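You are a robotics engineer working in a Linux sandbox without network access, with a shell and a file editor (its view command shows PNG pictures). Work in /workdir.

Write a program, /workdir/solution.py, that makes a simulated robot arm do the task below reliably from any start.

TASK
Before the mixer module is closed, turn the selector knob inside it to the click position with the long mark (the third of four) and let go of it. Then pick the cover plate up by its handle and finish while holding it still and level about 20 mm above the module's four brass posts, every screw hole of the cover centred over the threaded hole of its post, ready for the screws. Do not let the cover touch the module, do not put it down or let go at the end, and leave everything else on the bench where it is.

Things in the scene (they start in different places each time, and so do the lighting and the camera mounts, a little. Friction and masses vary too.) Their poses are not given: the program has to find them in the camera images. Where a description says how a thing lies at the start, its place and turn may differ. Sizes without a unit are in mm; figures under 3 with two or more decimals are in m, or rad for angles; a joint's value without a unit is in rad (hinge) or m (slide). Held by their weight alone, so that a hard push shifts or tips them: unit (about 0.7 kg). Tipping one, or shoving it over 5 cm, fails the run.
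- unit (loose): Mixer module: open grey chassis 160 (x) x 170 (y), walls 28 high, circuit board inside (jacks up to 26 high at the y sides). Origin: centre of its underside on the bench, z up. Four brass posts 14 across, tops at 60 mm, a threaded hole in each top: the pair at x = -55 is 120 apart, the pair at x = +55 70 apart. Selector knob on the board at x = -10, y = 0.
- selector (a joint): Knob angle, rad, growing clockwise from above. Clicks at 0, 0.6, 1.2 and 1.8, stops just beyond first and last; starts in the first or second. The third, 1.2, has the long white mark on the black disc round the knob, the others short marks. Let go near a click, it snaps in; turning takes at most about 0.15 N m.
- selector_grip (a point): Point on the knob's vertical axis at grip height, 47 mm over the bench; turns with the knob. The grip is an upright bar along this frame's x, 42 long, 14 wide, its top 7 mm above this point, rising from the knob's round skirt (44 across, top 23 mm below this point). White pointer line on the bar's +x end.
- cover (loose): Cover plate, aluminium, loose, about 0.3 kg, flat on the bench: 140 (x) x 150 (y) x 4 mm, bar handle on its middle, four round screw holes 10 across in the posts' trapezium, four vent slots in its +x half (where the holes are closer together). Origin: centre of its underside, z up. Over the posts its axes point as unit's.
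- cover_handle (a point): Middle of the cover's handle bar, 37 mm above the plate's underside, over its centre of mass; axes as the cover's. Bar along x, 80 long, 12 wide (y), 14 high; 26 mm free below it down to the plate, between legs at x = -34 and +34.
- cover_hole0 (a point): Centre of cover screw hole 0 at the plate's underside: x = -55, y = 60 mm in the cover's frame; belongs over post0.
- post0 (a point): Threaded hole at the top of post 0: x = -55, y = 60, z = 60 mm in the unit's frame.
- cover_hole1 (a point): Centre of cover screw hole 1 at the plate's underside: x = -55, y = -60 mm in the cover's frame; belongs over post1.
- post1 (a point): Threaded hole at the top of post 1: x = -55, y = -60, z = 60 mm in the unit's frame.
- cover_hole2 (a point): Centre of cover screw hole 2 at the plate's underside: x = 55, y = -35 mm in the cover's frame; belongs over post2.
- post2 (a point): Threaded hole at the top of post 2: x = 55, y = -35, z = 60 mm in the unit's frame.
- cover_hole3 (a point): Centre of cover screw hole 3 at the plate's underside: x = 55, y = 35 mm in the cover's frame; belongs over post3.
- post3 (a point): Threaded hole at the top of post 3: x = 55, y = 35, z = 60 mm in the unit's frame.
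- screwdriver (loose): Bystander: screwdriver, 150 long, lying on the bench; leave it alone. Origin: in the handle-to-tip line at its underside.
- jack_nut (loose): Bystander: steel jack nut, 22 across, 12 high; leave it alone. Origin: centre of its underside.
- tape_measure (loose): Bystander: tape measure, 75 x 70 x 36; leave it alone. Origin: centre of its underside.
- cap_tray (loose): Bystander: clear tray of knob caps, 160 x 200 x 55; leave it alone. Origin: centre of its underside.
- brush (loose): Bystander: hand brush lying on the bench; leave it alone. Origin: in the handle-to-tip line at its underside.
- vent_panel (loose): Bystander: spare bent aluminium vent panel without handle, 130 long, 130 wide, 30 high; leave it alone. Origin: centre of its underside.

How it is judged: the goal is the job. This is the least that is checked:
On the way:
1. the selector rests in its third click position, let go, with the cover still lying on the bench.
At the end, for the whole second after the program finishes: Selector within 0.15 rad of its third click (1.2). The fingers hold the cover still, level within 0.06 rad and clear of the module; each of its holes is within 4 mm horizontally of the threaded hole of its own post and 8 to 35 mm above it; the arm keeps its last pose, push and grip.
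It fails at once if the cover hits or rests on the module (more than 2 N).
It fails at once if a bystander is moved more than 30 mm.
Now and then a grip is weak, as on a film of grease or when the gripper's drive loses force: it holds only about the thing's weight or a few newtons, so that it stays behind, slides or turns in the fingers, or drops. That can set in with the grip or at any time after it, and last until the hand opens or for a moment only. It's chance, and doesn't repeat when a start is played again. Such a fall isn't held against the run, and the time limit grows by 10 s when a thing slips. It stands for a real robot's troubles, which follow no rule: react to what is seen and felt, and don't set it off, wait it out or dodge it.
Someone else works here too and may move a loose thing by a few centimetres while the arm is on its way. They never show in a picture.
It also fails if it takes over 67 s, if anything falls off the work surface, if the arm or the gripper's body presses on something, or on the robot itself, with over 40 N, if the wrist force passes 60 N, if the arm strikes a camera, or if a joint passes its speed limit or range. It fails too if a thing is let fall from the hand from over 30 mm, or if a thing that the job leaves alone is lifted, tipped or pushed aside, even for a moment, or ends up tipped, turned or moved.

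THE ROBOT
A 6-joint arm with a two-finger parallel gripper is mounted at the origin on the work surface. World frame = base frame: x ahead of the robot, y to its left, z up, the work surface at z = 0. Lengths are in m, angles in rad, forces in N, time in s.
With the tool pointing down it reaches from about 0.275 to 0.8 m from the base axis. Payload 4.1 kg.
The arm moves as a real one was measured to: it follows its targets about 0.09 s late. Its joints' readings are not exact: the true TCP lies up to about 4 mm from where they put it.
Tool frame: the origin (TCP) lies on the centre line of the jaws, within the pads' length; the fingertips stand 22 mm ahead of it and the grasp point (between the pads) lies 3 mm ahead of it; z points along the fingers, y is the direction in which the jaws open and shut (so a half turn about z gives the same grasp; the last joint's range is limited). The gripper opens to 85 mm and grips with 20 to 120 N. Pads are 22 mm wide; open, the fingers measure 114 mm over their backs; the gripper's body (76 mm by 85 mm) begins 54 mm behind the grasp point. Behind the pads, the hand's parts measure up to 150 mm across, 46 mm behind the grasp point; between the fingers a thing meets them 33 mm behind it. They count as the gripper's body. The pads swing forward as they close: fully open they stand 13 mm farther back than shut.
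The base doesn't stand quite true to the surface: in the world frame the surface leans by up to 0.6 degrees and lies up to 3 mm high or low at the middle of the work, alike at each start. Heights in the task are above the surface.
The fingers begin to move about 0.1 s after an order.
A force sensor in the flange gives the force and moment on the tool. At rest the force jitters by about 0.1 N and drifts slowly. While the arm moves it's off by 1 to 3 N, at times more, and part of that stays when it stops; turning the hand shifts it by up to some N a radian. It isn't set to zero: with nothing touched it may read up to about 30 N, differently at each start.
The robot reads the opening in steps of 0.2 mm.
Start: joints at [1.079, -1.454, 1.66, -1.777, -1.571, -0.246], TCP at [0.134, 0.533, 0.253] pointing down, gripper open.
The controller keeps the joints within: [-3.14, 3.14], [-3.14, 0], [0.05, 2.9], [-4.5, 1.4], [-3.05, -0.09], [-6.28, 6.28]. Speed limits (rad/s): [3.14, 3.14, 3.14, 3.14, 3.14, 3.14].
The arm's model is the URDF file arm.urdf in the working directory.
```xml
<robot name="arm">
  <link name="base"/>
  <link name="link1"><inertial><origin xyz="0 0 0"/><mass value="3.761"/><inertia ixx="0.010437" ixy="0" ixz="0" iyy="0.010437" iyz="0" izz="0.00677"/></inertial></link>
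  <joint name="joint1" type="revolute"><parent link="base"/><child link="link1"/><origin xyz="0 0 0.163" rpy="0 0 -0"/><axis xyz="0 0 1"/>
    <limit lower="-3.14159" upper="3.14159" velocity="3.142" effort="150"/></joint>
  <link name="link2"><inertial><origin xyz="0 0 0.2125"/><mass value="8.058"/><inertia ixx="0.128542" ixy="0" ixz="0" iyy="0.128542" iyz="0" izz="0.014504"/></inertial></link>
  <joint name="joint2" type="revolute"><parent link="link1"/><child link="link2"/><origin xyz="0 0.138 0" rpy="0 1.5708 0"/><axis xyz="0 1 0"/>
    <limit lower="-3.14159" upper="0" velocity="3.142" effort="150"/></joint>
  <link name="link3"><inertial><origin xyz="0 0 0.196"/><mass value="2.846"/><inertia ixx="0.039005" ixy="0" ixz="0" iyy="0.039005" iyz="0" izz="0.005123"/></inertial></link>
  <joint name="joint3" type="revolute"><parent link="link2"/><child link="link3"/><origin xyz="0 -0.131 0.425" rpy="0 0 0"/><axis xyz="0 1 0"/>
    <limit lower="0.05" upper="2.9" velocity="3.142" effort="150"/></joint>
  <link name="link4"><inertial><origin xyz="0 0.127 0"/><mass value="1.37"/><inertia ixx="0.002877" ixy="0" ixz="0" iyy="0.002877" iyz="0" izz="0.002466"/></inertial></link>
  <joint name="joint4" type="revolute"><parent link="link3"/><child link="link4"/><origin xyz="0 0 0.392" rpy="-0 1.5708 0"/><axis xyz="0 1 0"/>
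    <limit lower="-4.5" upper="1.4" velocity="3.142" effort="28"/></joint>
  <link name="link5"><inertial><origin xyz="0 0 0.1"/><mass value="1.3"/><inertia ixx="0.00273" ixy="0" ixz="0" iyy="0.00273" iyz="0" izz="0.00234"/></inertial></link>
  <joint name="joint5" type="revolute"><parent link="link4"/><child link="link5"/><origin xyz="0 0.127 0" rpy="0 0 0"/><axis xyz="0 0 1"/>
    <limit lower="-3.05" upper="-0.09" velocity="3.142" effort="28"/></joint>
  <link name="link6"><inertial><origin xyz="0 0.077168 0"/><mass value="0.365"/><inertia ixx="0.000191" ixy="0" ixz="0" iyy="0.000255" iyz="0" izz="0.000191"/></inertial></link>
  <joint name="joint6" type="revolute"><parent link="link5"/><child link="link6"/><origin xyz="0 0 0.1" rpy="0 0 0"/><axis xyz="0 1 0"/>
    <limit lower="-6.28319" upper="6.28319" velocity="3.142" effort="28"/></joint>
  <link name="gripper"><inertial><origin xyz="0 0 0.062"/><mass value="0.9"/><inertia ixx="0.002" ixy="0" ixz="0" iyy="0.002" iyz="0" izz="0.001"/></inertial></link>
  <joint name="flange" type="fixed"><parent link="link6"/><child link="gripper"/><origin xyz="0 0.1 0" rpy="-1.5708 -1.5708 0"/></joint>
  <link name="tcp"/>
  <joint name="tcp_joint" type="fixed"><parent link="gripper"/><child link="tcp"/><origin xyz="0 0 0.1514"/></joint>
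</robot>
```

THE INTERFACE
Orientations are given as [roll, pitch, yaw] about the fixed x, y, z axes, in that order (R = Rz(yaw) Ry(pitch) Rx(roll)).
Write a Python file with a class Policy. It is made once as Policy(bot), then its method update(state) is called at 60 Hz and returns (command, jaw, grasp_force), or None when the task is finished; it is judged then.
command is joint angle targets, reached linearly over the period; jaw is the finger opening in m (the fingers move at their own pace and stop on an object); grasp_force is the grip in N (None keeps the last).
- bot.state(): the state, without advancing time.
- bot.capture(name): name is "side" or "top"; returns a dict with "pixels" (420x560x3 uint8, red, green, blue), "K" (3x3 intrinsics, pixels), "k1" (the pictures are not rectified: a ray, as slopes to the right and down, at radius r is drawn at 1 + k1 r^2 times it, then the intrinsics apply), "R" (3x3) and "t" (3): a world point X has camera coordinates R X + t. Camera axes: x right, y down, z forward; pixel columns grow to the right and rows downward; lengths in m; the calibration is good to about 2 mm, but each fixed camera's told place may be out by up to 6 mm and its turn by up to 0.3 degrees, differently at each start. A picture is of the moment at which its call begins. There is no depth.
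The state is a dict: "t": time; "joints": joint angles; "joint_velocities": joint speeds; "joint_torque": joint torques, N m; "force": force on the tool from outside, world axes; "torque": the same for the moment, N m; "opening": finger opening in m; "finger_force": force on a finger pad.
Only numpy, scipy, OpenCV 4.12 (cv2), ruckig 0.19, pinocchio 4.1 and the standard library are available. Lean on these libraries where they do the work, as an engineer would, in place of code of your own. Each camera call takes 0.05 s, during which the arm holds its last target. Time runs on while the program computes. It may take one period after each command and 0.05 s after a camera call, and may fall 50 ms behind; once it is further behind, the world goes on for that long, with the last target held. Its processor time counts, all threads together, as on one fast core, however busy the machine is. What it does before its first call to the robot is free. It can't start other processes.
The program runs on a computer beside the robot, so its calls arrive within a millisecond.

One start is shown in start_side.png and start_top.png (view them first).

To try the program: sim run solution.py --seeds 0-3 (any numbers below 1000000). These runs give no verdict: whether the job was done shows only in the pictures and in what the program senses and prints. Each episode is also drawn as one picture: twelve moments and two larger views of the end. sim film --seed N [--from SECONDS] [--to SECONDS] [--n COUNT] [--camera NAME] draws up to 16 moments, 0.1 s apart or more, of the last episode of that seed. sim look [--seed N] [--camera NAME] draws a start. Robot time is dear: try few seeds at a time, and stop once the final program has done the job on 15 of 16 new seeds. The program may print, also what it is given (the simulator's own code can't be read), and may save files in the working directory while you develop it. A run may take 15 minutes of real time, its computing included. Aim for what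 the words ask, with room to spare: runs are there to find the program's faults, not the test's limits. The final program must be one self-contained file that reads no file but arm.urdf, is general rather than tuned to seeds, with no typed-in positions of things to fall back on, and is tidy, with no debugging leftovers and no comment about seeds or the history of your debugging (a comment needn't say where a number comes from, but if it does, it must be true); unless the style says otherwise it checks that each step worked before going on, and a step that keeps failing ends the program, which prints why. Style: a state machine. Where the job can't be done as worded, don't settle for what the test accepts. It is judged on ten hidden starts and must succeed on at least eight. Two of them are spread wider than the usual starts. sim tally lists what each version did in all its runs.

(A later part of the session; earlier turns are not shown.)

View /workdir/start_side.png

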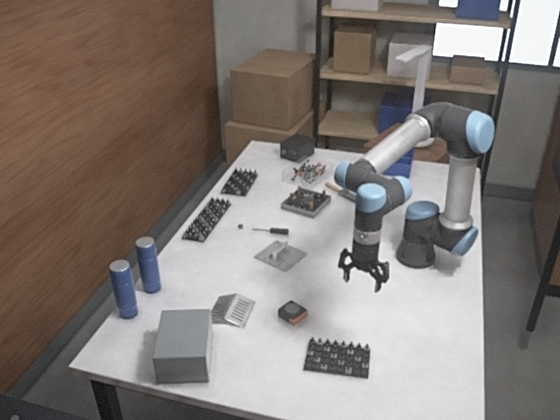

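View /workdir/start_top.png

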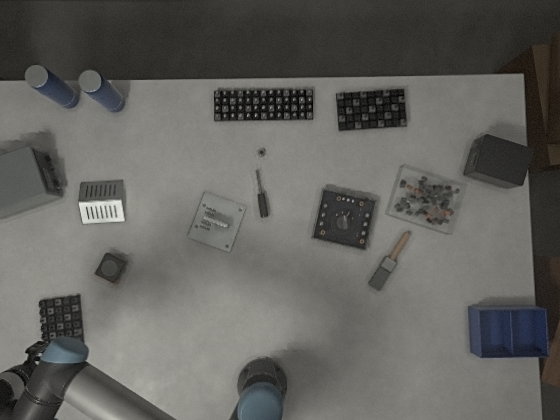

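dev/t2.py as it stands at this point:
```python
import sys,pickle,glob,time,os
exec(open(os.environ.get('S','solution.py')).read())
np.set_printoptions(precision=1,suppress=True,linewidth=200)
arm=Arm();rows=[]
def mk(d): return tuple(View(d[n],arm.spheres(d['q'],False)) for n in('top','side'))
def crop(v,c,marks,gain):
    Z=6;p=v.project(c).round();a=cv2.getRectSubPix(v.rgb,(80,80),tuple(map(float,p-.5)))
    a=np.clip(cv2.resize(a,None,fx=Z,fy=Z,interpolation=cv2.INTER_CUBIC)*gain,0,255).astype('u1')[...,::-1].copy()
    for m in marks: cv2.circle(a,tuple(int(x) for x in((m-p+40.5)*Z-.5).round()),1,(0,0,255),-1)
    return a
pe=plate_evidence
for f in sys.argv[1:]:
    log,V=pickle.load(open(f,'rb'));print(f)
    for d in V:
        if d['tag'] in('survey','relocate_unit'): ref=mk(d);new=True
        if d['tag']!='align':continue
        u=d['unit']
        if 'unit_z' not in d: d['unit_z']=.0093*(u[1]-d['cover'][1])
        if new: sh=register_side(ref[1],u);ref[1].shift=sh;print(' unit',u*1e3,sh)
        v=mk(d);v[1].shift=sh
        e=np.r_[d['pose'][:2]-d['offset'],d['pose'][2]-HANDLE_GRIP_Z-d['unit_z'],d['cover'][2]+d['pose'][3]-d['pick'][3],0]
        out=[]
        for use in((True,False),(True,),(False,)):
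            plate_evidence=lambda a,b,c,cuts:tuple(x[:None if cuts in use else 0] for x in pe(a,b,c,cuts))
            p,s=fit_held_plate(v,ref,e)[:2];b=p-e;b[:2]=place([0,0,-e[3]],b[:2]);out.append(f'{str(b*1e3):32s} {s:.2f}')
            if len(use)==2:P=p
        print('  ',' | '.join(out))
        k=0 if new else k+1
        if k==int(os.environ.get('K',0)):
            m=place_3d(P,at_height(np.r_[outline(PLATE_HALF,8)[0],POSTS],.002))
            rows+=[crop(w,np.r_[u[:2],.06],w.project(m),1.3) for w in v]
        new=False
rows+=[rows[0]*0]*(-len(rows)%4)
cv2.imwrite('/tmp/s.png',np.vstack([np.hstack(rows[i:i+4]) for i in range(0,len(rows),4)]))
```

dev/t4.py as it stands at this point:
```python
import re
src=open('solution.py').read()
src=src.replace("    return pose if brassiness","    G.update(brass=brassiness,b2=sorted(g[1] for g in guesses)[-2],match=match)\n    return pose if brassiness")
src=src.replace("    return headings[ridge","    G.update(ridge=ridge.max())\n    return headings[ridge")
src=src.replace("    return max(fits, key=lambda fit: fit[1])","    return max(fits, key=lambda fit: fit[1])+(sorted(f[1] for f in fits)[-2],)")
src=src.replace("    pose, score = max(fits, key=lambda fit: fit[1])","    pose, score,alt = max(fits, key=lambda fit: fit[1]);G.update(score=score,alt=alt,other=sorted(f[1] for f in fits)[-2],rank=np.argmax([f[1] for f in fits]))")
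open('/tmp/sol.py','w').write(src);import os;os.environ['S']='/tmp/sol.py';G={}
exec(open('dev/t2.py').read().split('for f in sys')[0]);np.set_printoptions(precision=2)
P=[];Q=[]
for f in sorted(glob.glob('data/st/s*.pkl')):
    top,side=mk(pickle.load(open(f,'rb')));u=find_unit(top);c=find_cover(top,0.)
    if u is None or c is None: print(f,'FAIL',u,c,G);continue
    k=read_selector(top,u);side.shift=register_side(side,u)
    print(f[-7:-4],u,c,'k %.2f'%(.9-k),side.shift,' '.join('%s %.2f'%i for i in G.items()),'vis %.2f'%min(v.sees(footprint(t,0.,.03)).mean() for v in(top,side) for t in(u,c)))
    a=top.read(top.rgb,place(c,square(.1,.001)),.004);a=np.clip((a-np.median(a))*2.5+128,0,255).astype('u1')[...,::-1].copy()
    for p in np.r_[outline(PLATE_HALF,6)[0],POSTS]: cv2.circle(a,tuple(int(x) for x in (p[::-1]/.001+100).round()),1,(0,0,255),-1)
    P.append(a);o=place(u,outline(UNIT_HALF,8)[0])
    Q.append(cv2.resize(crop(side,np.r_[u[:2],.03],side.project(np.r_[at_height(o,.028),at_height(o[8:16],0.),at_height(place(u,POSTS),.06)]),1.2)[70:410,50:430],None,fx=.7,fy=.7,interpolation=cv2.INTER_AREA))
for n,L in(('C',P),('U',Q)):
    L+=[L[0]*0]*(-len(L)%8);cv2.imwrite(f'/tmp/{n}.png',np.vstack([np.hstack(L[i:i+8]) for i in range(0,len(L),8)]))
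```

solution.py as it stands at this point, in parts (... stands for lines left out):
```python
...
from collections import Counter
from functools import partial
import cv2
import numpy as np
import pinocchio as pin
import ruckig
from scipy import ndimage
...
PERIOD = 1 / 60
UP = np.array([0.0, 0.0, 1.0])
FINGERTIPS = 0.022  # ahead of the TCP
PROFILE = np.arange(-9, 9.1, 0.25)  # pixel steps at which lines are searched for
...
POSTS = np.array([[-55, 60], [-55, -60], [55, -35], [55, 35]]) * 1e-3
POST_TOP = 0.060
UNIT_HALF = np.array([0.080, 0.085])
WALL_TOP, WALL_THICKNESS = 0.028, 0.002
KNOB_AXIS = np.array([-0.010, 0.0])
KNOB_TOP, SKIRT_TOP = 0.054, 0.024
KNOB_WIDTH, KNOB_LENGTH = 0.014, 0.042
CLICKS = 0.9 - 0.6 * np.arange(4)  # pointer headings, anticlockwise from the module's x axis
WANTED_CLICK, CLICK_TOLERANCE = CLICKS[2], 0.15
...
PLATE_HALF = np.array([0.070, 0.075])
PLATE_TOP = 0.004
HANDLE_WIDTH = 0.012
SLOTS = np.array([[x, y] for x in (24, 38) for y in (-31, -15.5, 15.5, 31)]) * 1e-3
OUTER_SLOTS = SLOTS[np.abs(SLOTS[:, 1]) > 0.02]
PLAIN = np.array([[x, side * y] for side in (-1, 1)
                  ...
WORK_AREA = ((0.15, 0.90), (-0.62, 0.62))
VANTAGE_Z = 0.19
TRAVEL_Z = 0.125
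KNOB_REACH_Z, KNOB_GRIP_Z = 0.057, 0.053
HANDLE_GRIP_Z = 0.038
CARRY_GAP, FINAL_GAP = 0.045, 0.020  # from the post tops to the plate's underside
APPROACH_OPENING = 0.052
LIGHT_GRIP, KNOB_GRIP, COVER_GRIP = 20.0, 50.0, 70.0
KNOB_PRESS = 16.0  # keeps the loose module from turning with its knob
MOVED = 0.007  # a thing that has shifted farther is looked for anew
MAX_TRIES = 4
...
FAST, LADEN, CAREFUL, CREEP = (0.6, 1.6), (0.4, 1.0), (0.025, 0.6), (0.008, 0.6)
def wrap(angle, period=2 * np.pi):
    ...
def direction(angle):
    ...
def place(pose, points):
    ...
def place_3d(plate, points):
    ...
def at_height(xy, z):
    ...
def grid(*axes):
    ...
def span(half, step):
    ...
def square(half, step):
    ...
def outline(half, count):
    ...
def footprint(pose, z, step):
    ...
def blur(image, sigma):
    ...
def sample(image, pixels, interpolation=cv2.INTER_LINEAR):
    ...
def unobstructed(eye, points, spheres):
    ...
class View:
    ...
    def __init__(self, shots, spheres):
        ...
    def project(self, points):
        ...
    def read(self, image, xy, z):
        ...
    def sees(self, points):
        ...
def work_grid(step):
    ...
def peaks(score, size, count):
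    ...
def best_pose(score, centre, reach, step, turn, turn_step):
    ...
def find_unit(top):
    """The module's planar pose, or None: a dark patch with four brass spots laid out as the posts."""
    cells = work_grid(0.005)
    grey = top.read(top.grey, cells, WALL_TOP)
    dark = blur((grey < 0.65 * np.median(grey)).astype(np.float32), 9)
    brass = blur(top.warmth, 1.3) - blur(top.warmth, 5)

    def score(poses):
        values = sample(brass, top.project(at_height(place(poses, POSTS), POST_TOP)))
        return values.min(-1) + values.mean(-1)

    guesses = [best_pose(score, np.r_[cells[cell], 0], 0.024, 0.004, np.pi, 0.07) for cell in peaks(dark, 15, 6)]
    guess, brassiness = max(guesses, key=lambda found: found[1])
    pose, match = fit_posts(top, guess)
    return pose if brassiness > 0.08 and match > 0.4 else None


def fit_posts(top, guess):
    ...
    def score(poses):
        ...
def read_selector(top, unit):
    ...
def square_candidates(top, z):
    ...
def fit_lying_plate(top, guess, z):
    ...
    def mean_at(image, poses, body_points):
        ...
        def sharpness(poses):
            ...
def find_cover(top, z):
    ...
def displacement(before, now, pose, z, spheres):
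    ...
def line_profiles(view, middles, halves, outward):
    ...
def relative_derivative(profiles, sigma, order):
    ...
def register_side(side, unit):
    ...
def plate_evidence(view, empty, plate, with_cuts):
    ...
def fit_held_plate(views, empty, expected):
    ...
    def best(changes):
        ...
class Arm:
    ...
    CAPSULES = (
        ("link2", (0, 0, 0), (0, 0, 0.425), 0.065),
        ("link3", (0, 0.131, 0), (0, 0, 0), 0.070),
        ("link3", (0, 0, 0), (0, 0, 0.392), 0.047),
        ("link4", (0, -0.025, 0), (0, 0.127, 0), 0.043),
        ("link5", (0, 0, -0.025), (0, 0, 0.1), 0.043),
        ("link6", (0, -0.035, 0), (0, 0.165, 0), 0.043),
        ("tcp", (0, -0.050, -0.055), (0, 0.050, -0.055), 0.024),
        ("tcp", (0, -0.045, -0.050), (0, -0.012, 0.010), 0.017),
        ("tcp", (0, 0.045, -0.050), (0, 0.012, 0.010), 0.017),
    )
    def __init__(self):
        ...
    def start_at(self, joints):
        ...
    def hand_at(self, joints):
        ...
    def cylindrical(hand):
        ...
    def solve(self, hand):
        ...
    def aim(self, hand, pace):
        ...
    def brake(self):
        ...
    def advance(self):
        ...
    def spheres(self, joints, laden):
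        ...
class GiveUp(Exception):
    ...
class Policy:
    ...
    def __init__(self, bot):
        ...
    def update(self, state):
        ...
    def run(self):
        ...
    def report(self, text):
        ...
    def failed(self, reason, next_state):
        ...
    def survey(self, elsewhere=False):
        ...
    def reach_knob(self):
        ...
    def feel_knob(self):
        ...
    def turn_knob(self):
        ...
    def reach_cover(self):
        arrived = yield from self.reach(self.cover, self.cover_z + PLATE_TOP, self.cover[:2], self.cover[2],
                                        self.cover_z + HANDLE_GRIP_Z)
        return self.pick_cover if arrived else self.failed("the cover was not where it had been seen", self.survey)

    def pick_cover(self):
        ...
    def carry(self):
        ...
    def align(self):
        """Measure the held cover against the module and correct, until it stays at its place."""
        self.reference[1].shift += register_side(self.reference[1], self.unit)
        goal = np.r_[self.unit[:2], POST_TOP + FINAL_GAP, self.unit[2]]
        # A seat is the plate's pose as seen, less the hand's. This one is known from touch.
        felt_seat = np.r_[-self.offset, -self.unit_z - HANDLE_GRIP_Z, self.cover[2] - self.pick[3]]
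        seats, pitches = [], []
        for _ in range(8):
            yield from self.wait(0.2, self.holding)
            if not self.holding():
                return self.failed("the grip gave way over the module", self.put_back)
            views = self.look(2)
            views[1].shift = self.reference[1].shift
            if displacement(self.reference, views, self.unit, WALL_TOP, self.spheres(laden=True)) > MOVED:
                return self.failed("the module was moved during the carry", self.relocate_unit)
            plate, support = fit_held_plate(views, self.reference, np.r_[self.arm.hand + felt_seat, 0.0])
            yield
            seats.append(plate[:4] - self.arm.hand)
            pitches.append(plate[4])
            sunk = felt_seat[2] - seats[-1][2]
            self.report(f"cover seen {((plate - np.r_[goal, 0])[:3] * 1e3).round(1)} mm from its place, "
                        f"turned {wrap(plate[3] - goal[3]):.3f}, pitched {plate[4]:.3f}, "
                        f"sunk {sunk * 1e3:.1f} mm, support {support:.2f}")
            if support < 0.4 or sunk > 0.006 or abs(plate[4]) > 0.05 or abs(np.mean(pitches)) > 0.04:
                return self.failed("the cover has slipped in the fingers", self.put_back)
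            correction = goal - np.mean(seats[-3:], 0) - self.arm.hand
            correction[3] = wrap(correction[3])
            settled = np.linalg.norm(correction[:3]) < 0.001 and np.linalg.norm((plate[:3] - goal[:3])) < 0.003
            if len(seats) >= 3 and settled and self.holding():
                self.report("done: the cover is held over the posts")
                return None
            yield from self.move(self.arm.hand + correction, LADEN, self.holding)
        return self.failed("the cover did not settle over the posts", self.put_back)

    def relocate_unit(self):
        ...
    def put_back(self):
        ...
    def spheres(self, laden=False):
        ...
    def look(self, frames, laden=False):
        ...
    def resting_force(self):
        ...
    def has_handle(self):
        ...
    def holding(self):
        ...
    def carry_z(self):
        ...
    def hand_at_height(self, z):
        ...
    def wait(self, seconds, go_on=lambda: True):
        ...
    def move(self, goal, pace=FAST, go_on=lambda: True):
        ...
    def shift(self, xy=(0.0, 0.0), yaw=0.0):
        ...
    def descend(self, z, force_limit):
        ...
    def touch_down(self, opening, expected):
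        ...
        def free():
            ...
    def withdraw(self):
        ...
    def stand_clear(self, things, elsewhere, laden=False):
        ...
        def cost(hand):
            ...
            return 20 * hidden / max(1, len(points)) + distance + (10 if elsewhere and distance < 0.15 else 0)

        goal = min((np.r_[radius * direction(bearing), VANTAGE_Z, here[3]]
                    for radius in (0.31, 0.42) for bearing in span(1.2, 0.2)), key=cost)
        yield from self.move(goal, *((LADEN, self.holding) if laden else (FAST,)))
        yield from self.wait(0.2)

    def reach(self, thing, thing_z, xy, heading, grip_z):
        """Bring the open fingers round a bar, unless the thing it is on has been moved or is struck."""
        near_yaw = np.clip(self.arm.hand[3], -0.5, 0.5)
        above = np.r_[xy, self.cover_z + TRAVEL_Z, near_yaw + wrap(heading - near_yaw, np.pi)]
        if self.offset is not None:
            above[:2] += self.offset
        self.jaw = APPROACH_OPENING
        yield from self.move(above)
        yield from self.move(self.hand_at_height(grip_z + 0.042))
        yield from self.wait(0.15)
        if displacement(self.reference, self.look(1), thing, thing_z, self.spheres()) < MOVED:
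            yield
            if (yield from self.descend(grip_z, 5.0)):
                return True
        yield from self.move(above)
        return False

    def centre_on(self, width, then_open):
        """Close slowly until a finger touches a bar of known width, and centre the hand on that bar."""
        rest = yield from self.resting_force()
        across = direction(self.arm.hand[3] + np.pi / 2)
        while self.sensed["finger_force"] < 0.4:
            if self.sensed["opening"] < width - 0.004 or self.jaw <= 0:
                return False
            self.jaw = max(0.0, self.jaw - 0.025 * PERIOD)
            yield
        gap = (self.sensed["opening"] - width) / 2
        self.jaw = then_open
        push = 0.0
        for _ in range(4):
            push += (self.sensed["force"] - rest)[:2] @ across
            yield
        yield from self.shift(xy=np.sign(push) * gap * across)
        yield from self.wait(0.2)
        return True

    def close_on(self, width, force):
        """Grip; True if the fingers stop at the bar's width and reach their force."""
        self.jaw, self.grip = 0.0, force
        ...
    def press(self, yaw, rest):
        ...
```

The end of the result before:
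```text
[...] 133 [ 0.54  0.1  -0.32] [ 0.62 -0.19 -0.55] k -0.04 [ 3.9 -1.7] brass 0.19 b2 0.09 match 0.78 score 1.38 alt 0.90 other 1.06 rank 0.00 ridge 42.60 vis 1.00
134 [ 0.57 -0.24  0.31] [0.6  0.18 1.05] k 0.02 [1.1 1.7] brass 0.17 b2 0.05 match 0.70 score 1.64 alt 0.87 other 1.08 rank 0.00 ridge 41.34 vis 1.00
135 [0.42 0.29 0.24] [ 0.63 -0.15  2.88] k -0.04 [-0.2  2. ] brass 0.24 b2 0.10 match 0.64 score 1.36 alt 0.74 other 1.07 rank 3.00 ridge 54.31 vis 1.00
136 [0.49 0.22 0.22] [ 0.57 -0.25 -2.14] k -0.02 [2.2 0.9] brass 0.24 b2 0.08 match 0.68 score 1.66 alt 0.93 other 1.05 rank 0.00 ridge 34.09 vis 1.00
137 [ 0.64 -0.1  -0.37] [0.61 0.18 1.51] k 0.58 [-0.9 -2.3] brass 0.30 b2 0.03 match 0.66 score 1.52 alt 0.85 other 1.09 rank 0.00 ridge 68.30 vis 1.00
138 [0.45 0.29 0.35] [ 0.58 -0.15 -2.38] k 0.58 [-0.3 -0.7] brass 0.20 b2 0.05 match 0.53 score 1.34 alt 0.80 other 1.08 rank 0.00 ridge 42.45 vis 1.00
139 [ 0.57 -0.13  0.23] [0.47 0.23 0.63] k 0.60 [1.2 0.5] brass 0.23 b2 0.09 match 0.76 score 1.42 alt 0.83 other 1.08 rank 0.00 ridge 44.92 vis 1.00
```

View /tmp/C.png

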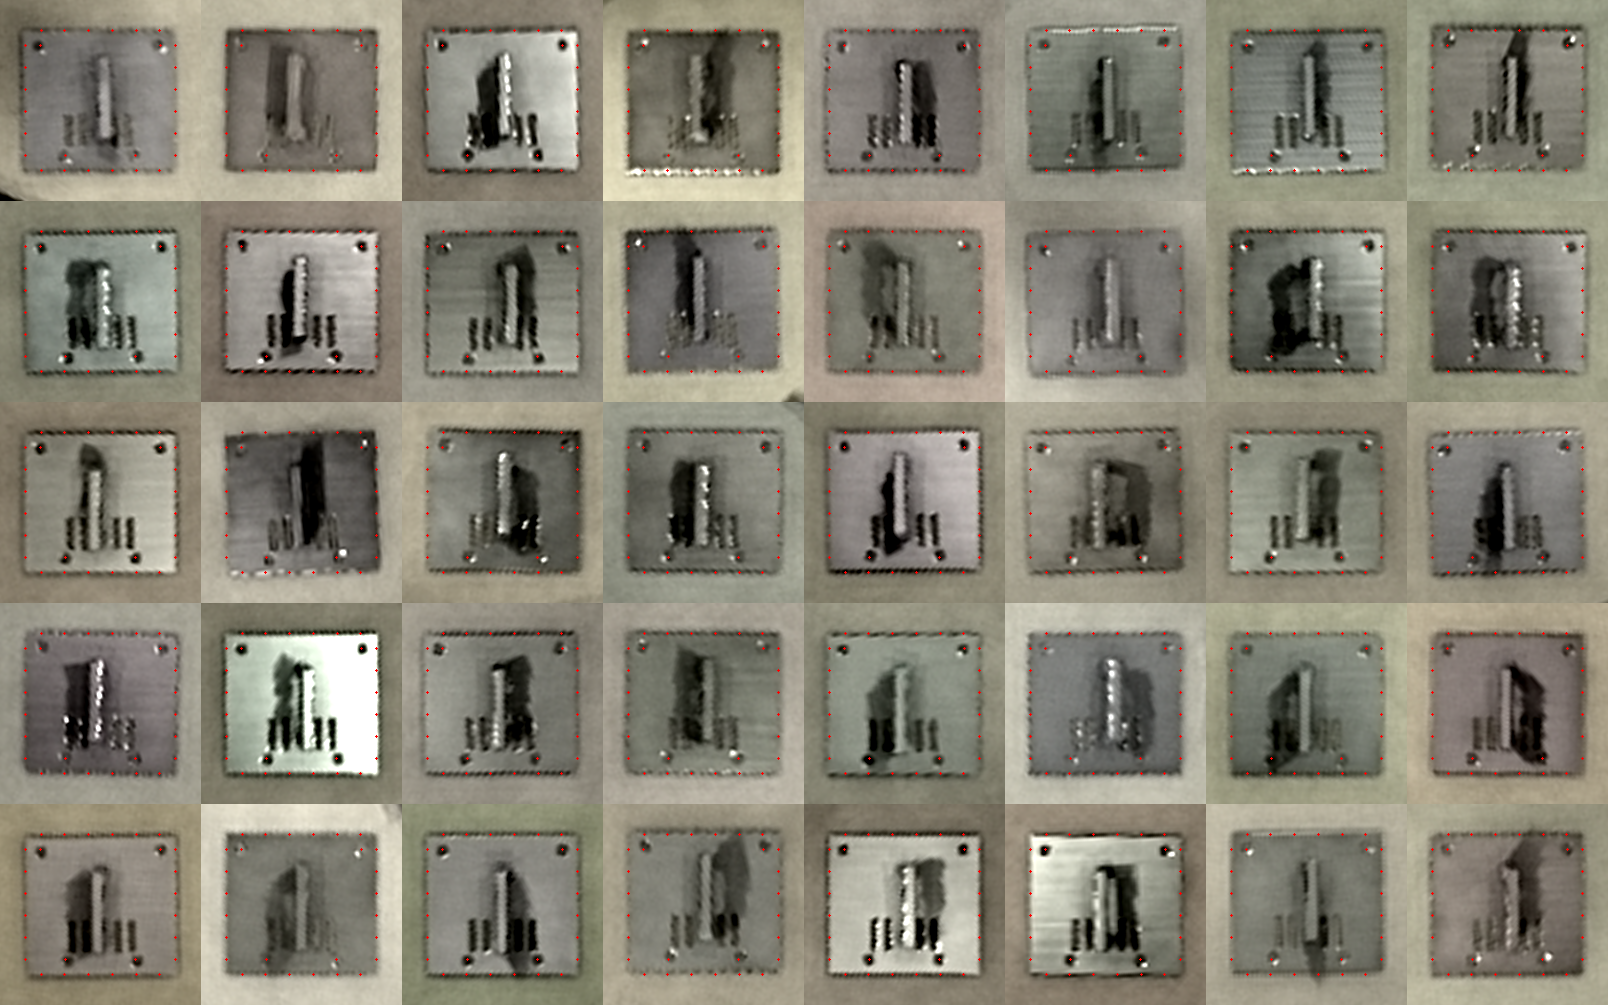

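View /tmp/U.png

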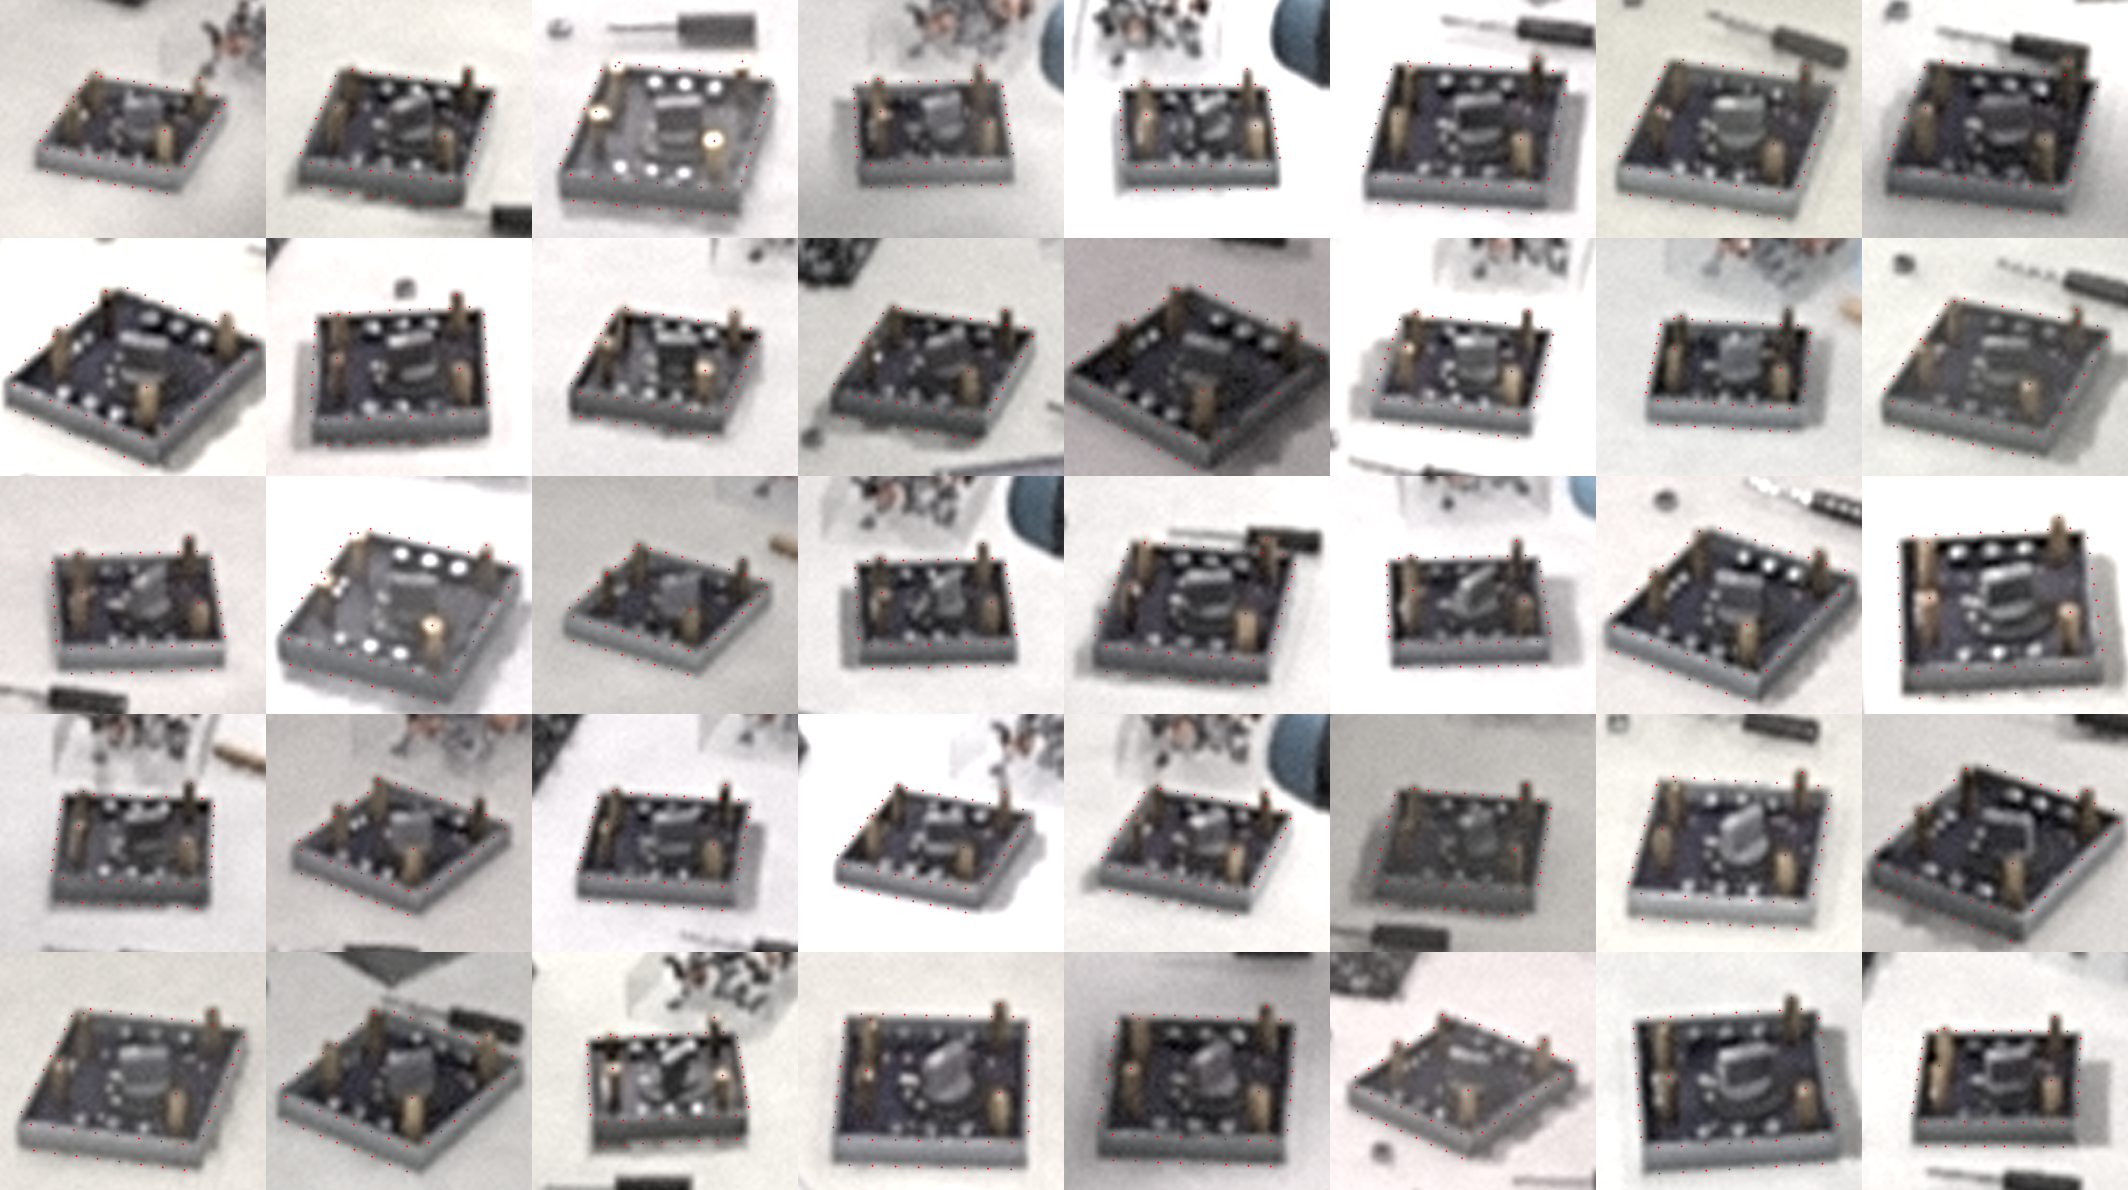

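```bash
cd /workdir; python3 - <<'E'
s=open('solution.py').read()
def rep(a,b):
    global s
    assert s.count(a)==1,a
    s=s.replace(a,b)
rep("""    guess, brassiness = max(guesses, key=lambda found: found[1])
    pose, match = fit_posts(top, guess)
    return pose if brassiness > 0.08 and match > 0.4 else None
""","""    fits = [(*fit_posts(top, guess), brassiness) for guess, brassiness in guesses if brassiness > 0.08]
    pose, match, _ = max(fits, key=lambda fit: fit[1] + fit[2], default=(None, 0, 0))
    return pose if match > 0.4 else None
""")
rep("self.reference[1].shift += ","self.reference[1].shift = ")
rep('''heading, grip_z):
        """Bring the open fingers round a bar, unless the thing it is on has been moved or is struck."""''','''heading, grip_z, slack=0.0):
        """Bring the open fingers round a bar, unless the thing it is on has been moved or is struck.

        A touch within the slack above grip_z counts as arrival: the thing may lie raised.
        """''')
rep("""                return True
        yield from self.move(above)
""","""                return True
            if self.arm.hand[2] < grip_z + slack:
                yield from self.move(self.hand_at_height(self.arm.hand[2] + 0.006))
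                return True
        yield from self.move(above)
""")
rep("self.cover_z + HANDLE_GRIP_Z)\n","self.cover_z + HANDLE_GRIP_Z, slack=0.012)\n")
open('solution.py','w').write(s)
E
cat > dev/t5.py <<'E'
exec(open('dev/t2.py').read().split('for f in sys')[0])
import copy
rng=np.random.default_rng(0)
def moved(v,c,d):
    w=copy.copy(v);p=v.project(c+np.r_[d,0])-v.project(c)
    w.log_grey=cv2.warpAffine(v.log_grey,np.float32([[1,0,p[0]],[0,1,p[1]]]),(560,420),borderMode=cv2.BORDER_REPLICATE);return w
for f in sorted(glob.glob('data/r_*'))+sorted(glob.glob('data/old/r_*')):
    log,V=pickle.load(open(f,'rb'));out=[];al=False
    for d in V:
        if d['tag']=='survey': ref=mk(d);al=False;continue
        if al: continue
        al=d['tag']=='align';cov=d['tag']=='reach' and d['offset'] is not None
        t,z=(d['cover'],.004) if cov else (d['unit'],.028);sp=arm.spheres(d['q'],al);v=mk(d)
        r=[displacement(ref,v,t,z,sp)]
        for k in range(3):
            dd=.015*direction(rng.uniform(0,6.28));r.append(displacement([moved(w,np.r_[t[:2],z],dd) for w in ref],v,t+np.r_[dd,0],z,sp))
        out.append(('A' if al else 'C' if cov else 'K')+str((np.array(r)*1e3).round().astype(int)))
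    print(*out)
n=0
for f in glob.glob('data/st/s*'):
    n+=find_unit(mk(pickle.load(open(f,'rb')))[0]) is not None
print(n)
E
python3 dev/t5.py
cat > dev/force.py <<'E'

_d, _f, _r = displacement, fit_held_plate, read_selector
N = Counter()
def displacement(a, b, pose, z, spheres):
    r = _d(a, b, pose, z, spheres); N['n0'] = N['n0'] or len(spheres)
    if len(spheres) > N['n0']:
        N['d'] += 1
        if N['d'] == 2: return 0.02
    return r
def fit_held_plate(*a):
    p, s = _f(*a); N['f'] += 1
    return p, (0.0 if N['f'] == 3 else s)
E
cat solution.py dev/force.py > dev/run2.py; sim run dev/run2.py --seeds 103
```

```text
K[15 30 12 11] K[ 0 15 16 15] C[ 0 15 15 15] C[ 0 16 16 15] A[ 0 15 15 15]
K[32 48 31 24] K[ 0 16 13 15] C[ 0 15 16 15] A[ 0 15 15 15]
K[ 0 15 16 15] C[ 0 16 15 15] C[ 0 15 15 16] A[ 0 15 15 16]
K[ 0 15 16 13] C[ 0 15 15 15] A[ 0 15 12 15]
K[22 38 27 21] K[ 0 15 13 16] C[ 0 17 15 16] A[ 0 12 15 13]
K[ 0 15 16 15] C[ 0 15 16 13] A[ 0 12 13 13]
K[20 19 27  4] K[ 0 16 15 15] C[ 0 13 15 15] A[ 0 15 15 15]
K[ 0 15 15 15] C[ 0 15 15 15] A[ 0 16 15 18]
K[ 0 13 15 15] C[ 0 15 15 15] A[ 0 15 15 17]
K[ 0 16 15 15] C[ 0 16 13 15] A[ 0 15 16 13]
K[24 32 38 30] K[ 0 15 15 15] C[ 0 15 15 16] A[ 0 16 15 16]
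K[ 0 15 13 15] C[ 0 16 15 15] A[ 0 15 15 13]
K[ 0 15 15 16] C[ 0 16 16 15] A[ 0 13 13 15]
K[ 0 15 15 16] C[ 0 15 15 15] A[ 0 15 15 15] C[ 0 13 15 13] A[ 0 15 13 13]
40
seed 103: ran (59.6 s, 1.33 s of it while the program computed)
  peaks (forces smoothed over 0.04 s; joint_speed as a share of its limit): {'wrist_N': 16.97, 'joint_speed': 0.7}; upsets: ['unit was moved 18 mm at 2.2 s']
  printed:
      0.0 s  module at [ 0.4999 -0.3019  0.289 ], cover at [ 0.5126  0.3048 -2.594 ], selector at 0.58
      3.9 s  the knob was not where it had been seen
      4.8 s  module at [ 0.4999 -0.3199  0.289 ], cover at [ 0.5126  0.3048 -2.594 ], selector at 0.58
     17.0 s  knob felt [  0.9 -10.1  -1.2] mm from where it was seen
     21.7 s  module at [ 0.5018 -0.32    0.292 ], cover at [ 0.5126  0.3048 -2.594 ], selector at 1.20
     29.5 s  lifted 2.2 N with a grip of 70 N
     33.0 s  cover seen [ 3.   0.5 22.5] mm from its place, turned 0.000, pitched -0.004, sunk 2.5 mm, support 0.72
     33.6 s  the module was moved during the carry
     35.3 s  module at [ 0.5019 -0.3199  0.289 ]
     37.5 s  cover seen [ 2.2  0.4 23.6] mm from its place, turned 0.000, pitched 0.000, sunk 1.4 mm, support 0.73
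     38.4 s  cover seen [ 1.7  0.4 -1.5] mm from its place, turned 0.000, pitched -0.004, sunk 2.9 mm, support 0.00
     38.4 s  the cover has slipped in the fingers
     45.2 s  module at [ 0.5019 -0.3199  0.289 ], cover at [0.5212 0.3066 0.5436], selector at 1.18
     54.0 s  lifted 2.2 N with a grip of 70 N
     56.9 s  cover seen [-3.5 -1.4 22.4] mm from its place, turned -0.001, pitched 0.000, sunk 2.6 mm, support 0.77
     57.8 s  cover seen [0.1 0.2 1.6] mm from its place, turned 0.001, pitched 0.009, sunk 1.0 mm, support 0.76
     58.3 s  cover seen [ 0.   0.1 -0.6] mm from its place, turned 0.000, pitched 0.017, sunk 2.4 mm, support 0.76
     58.3 s  done: the cover is held over the posts
seed 103 drawn, picture: /workdir/pics/film_71_103.png
1 run
```

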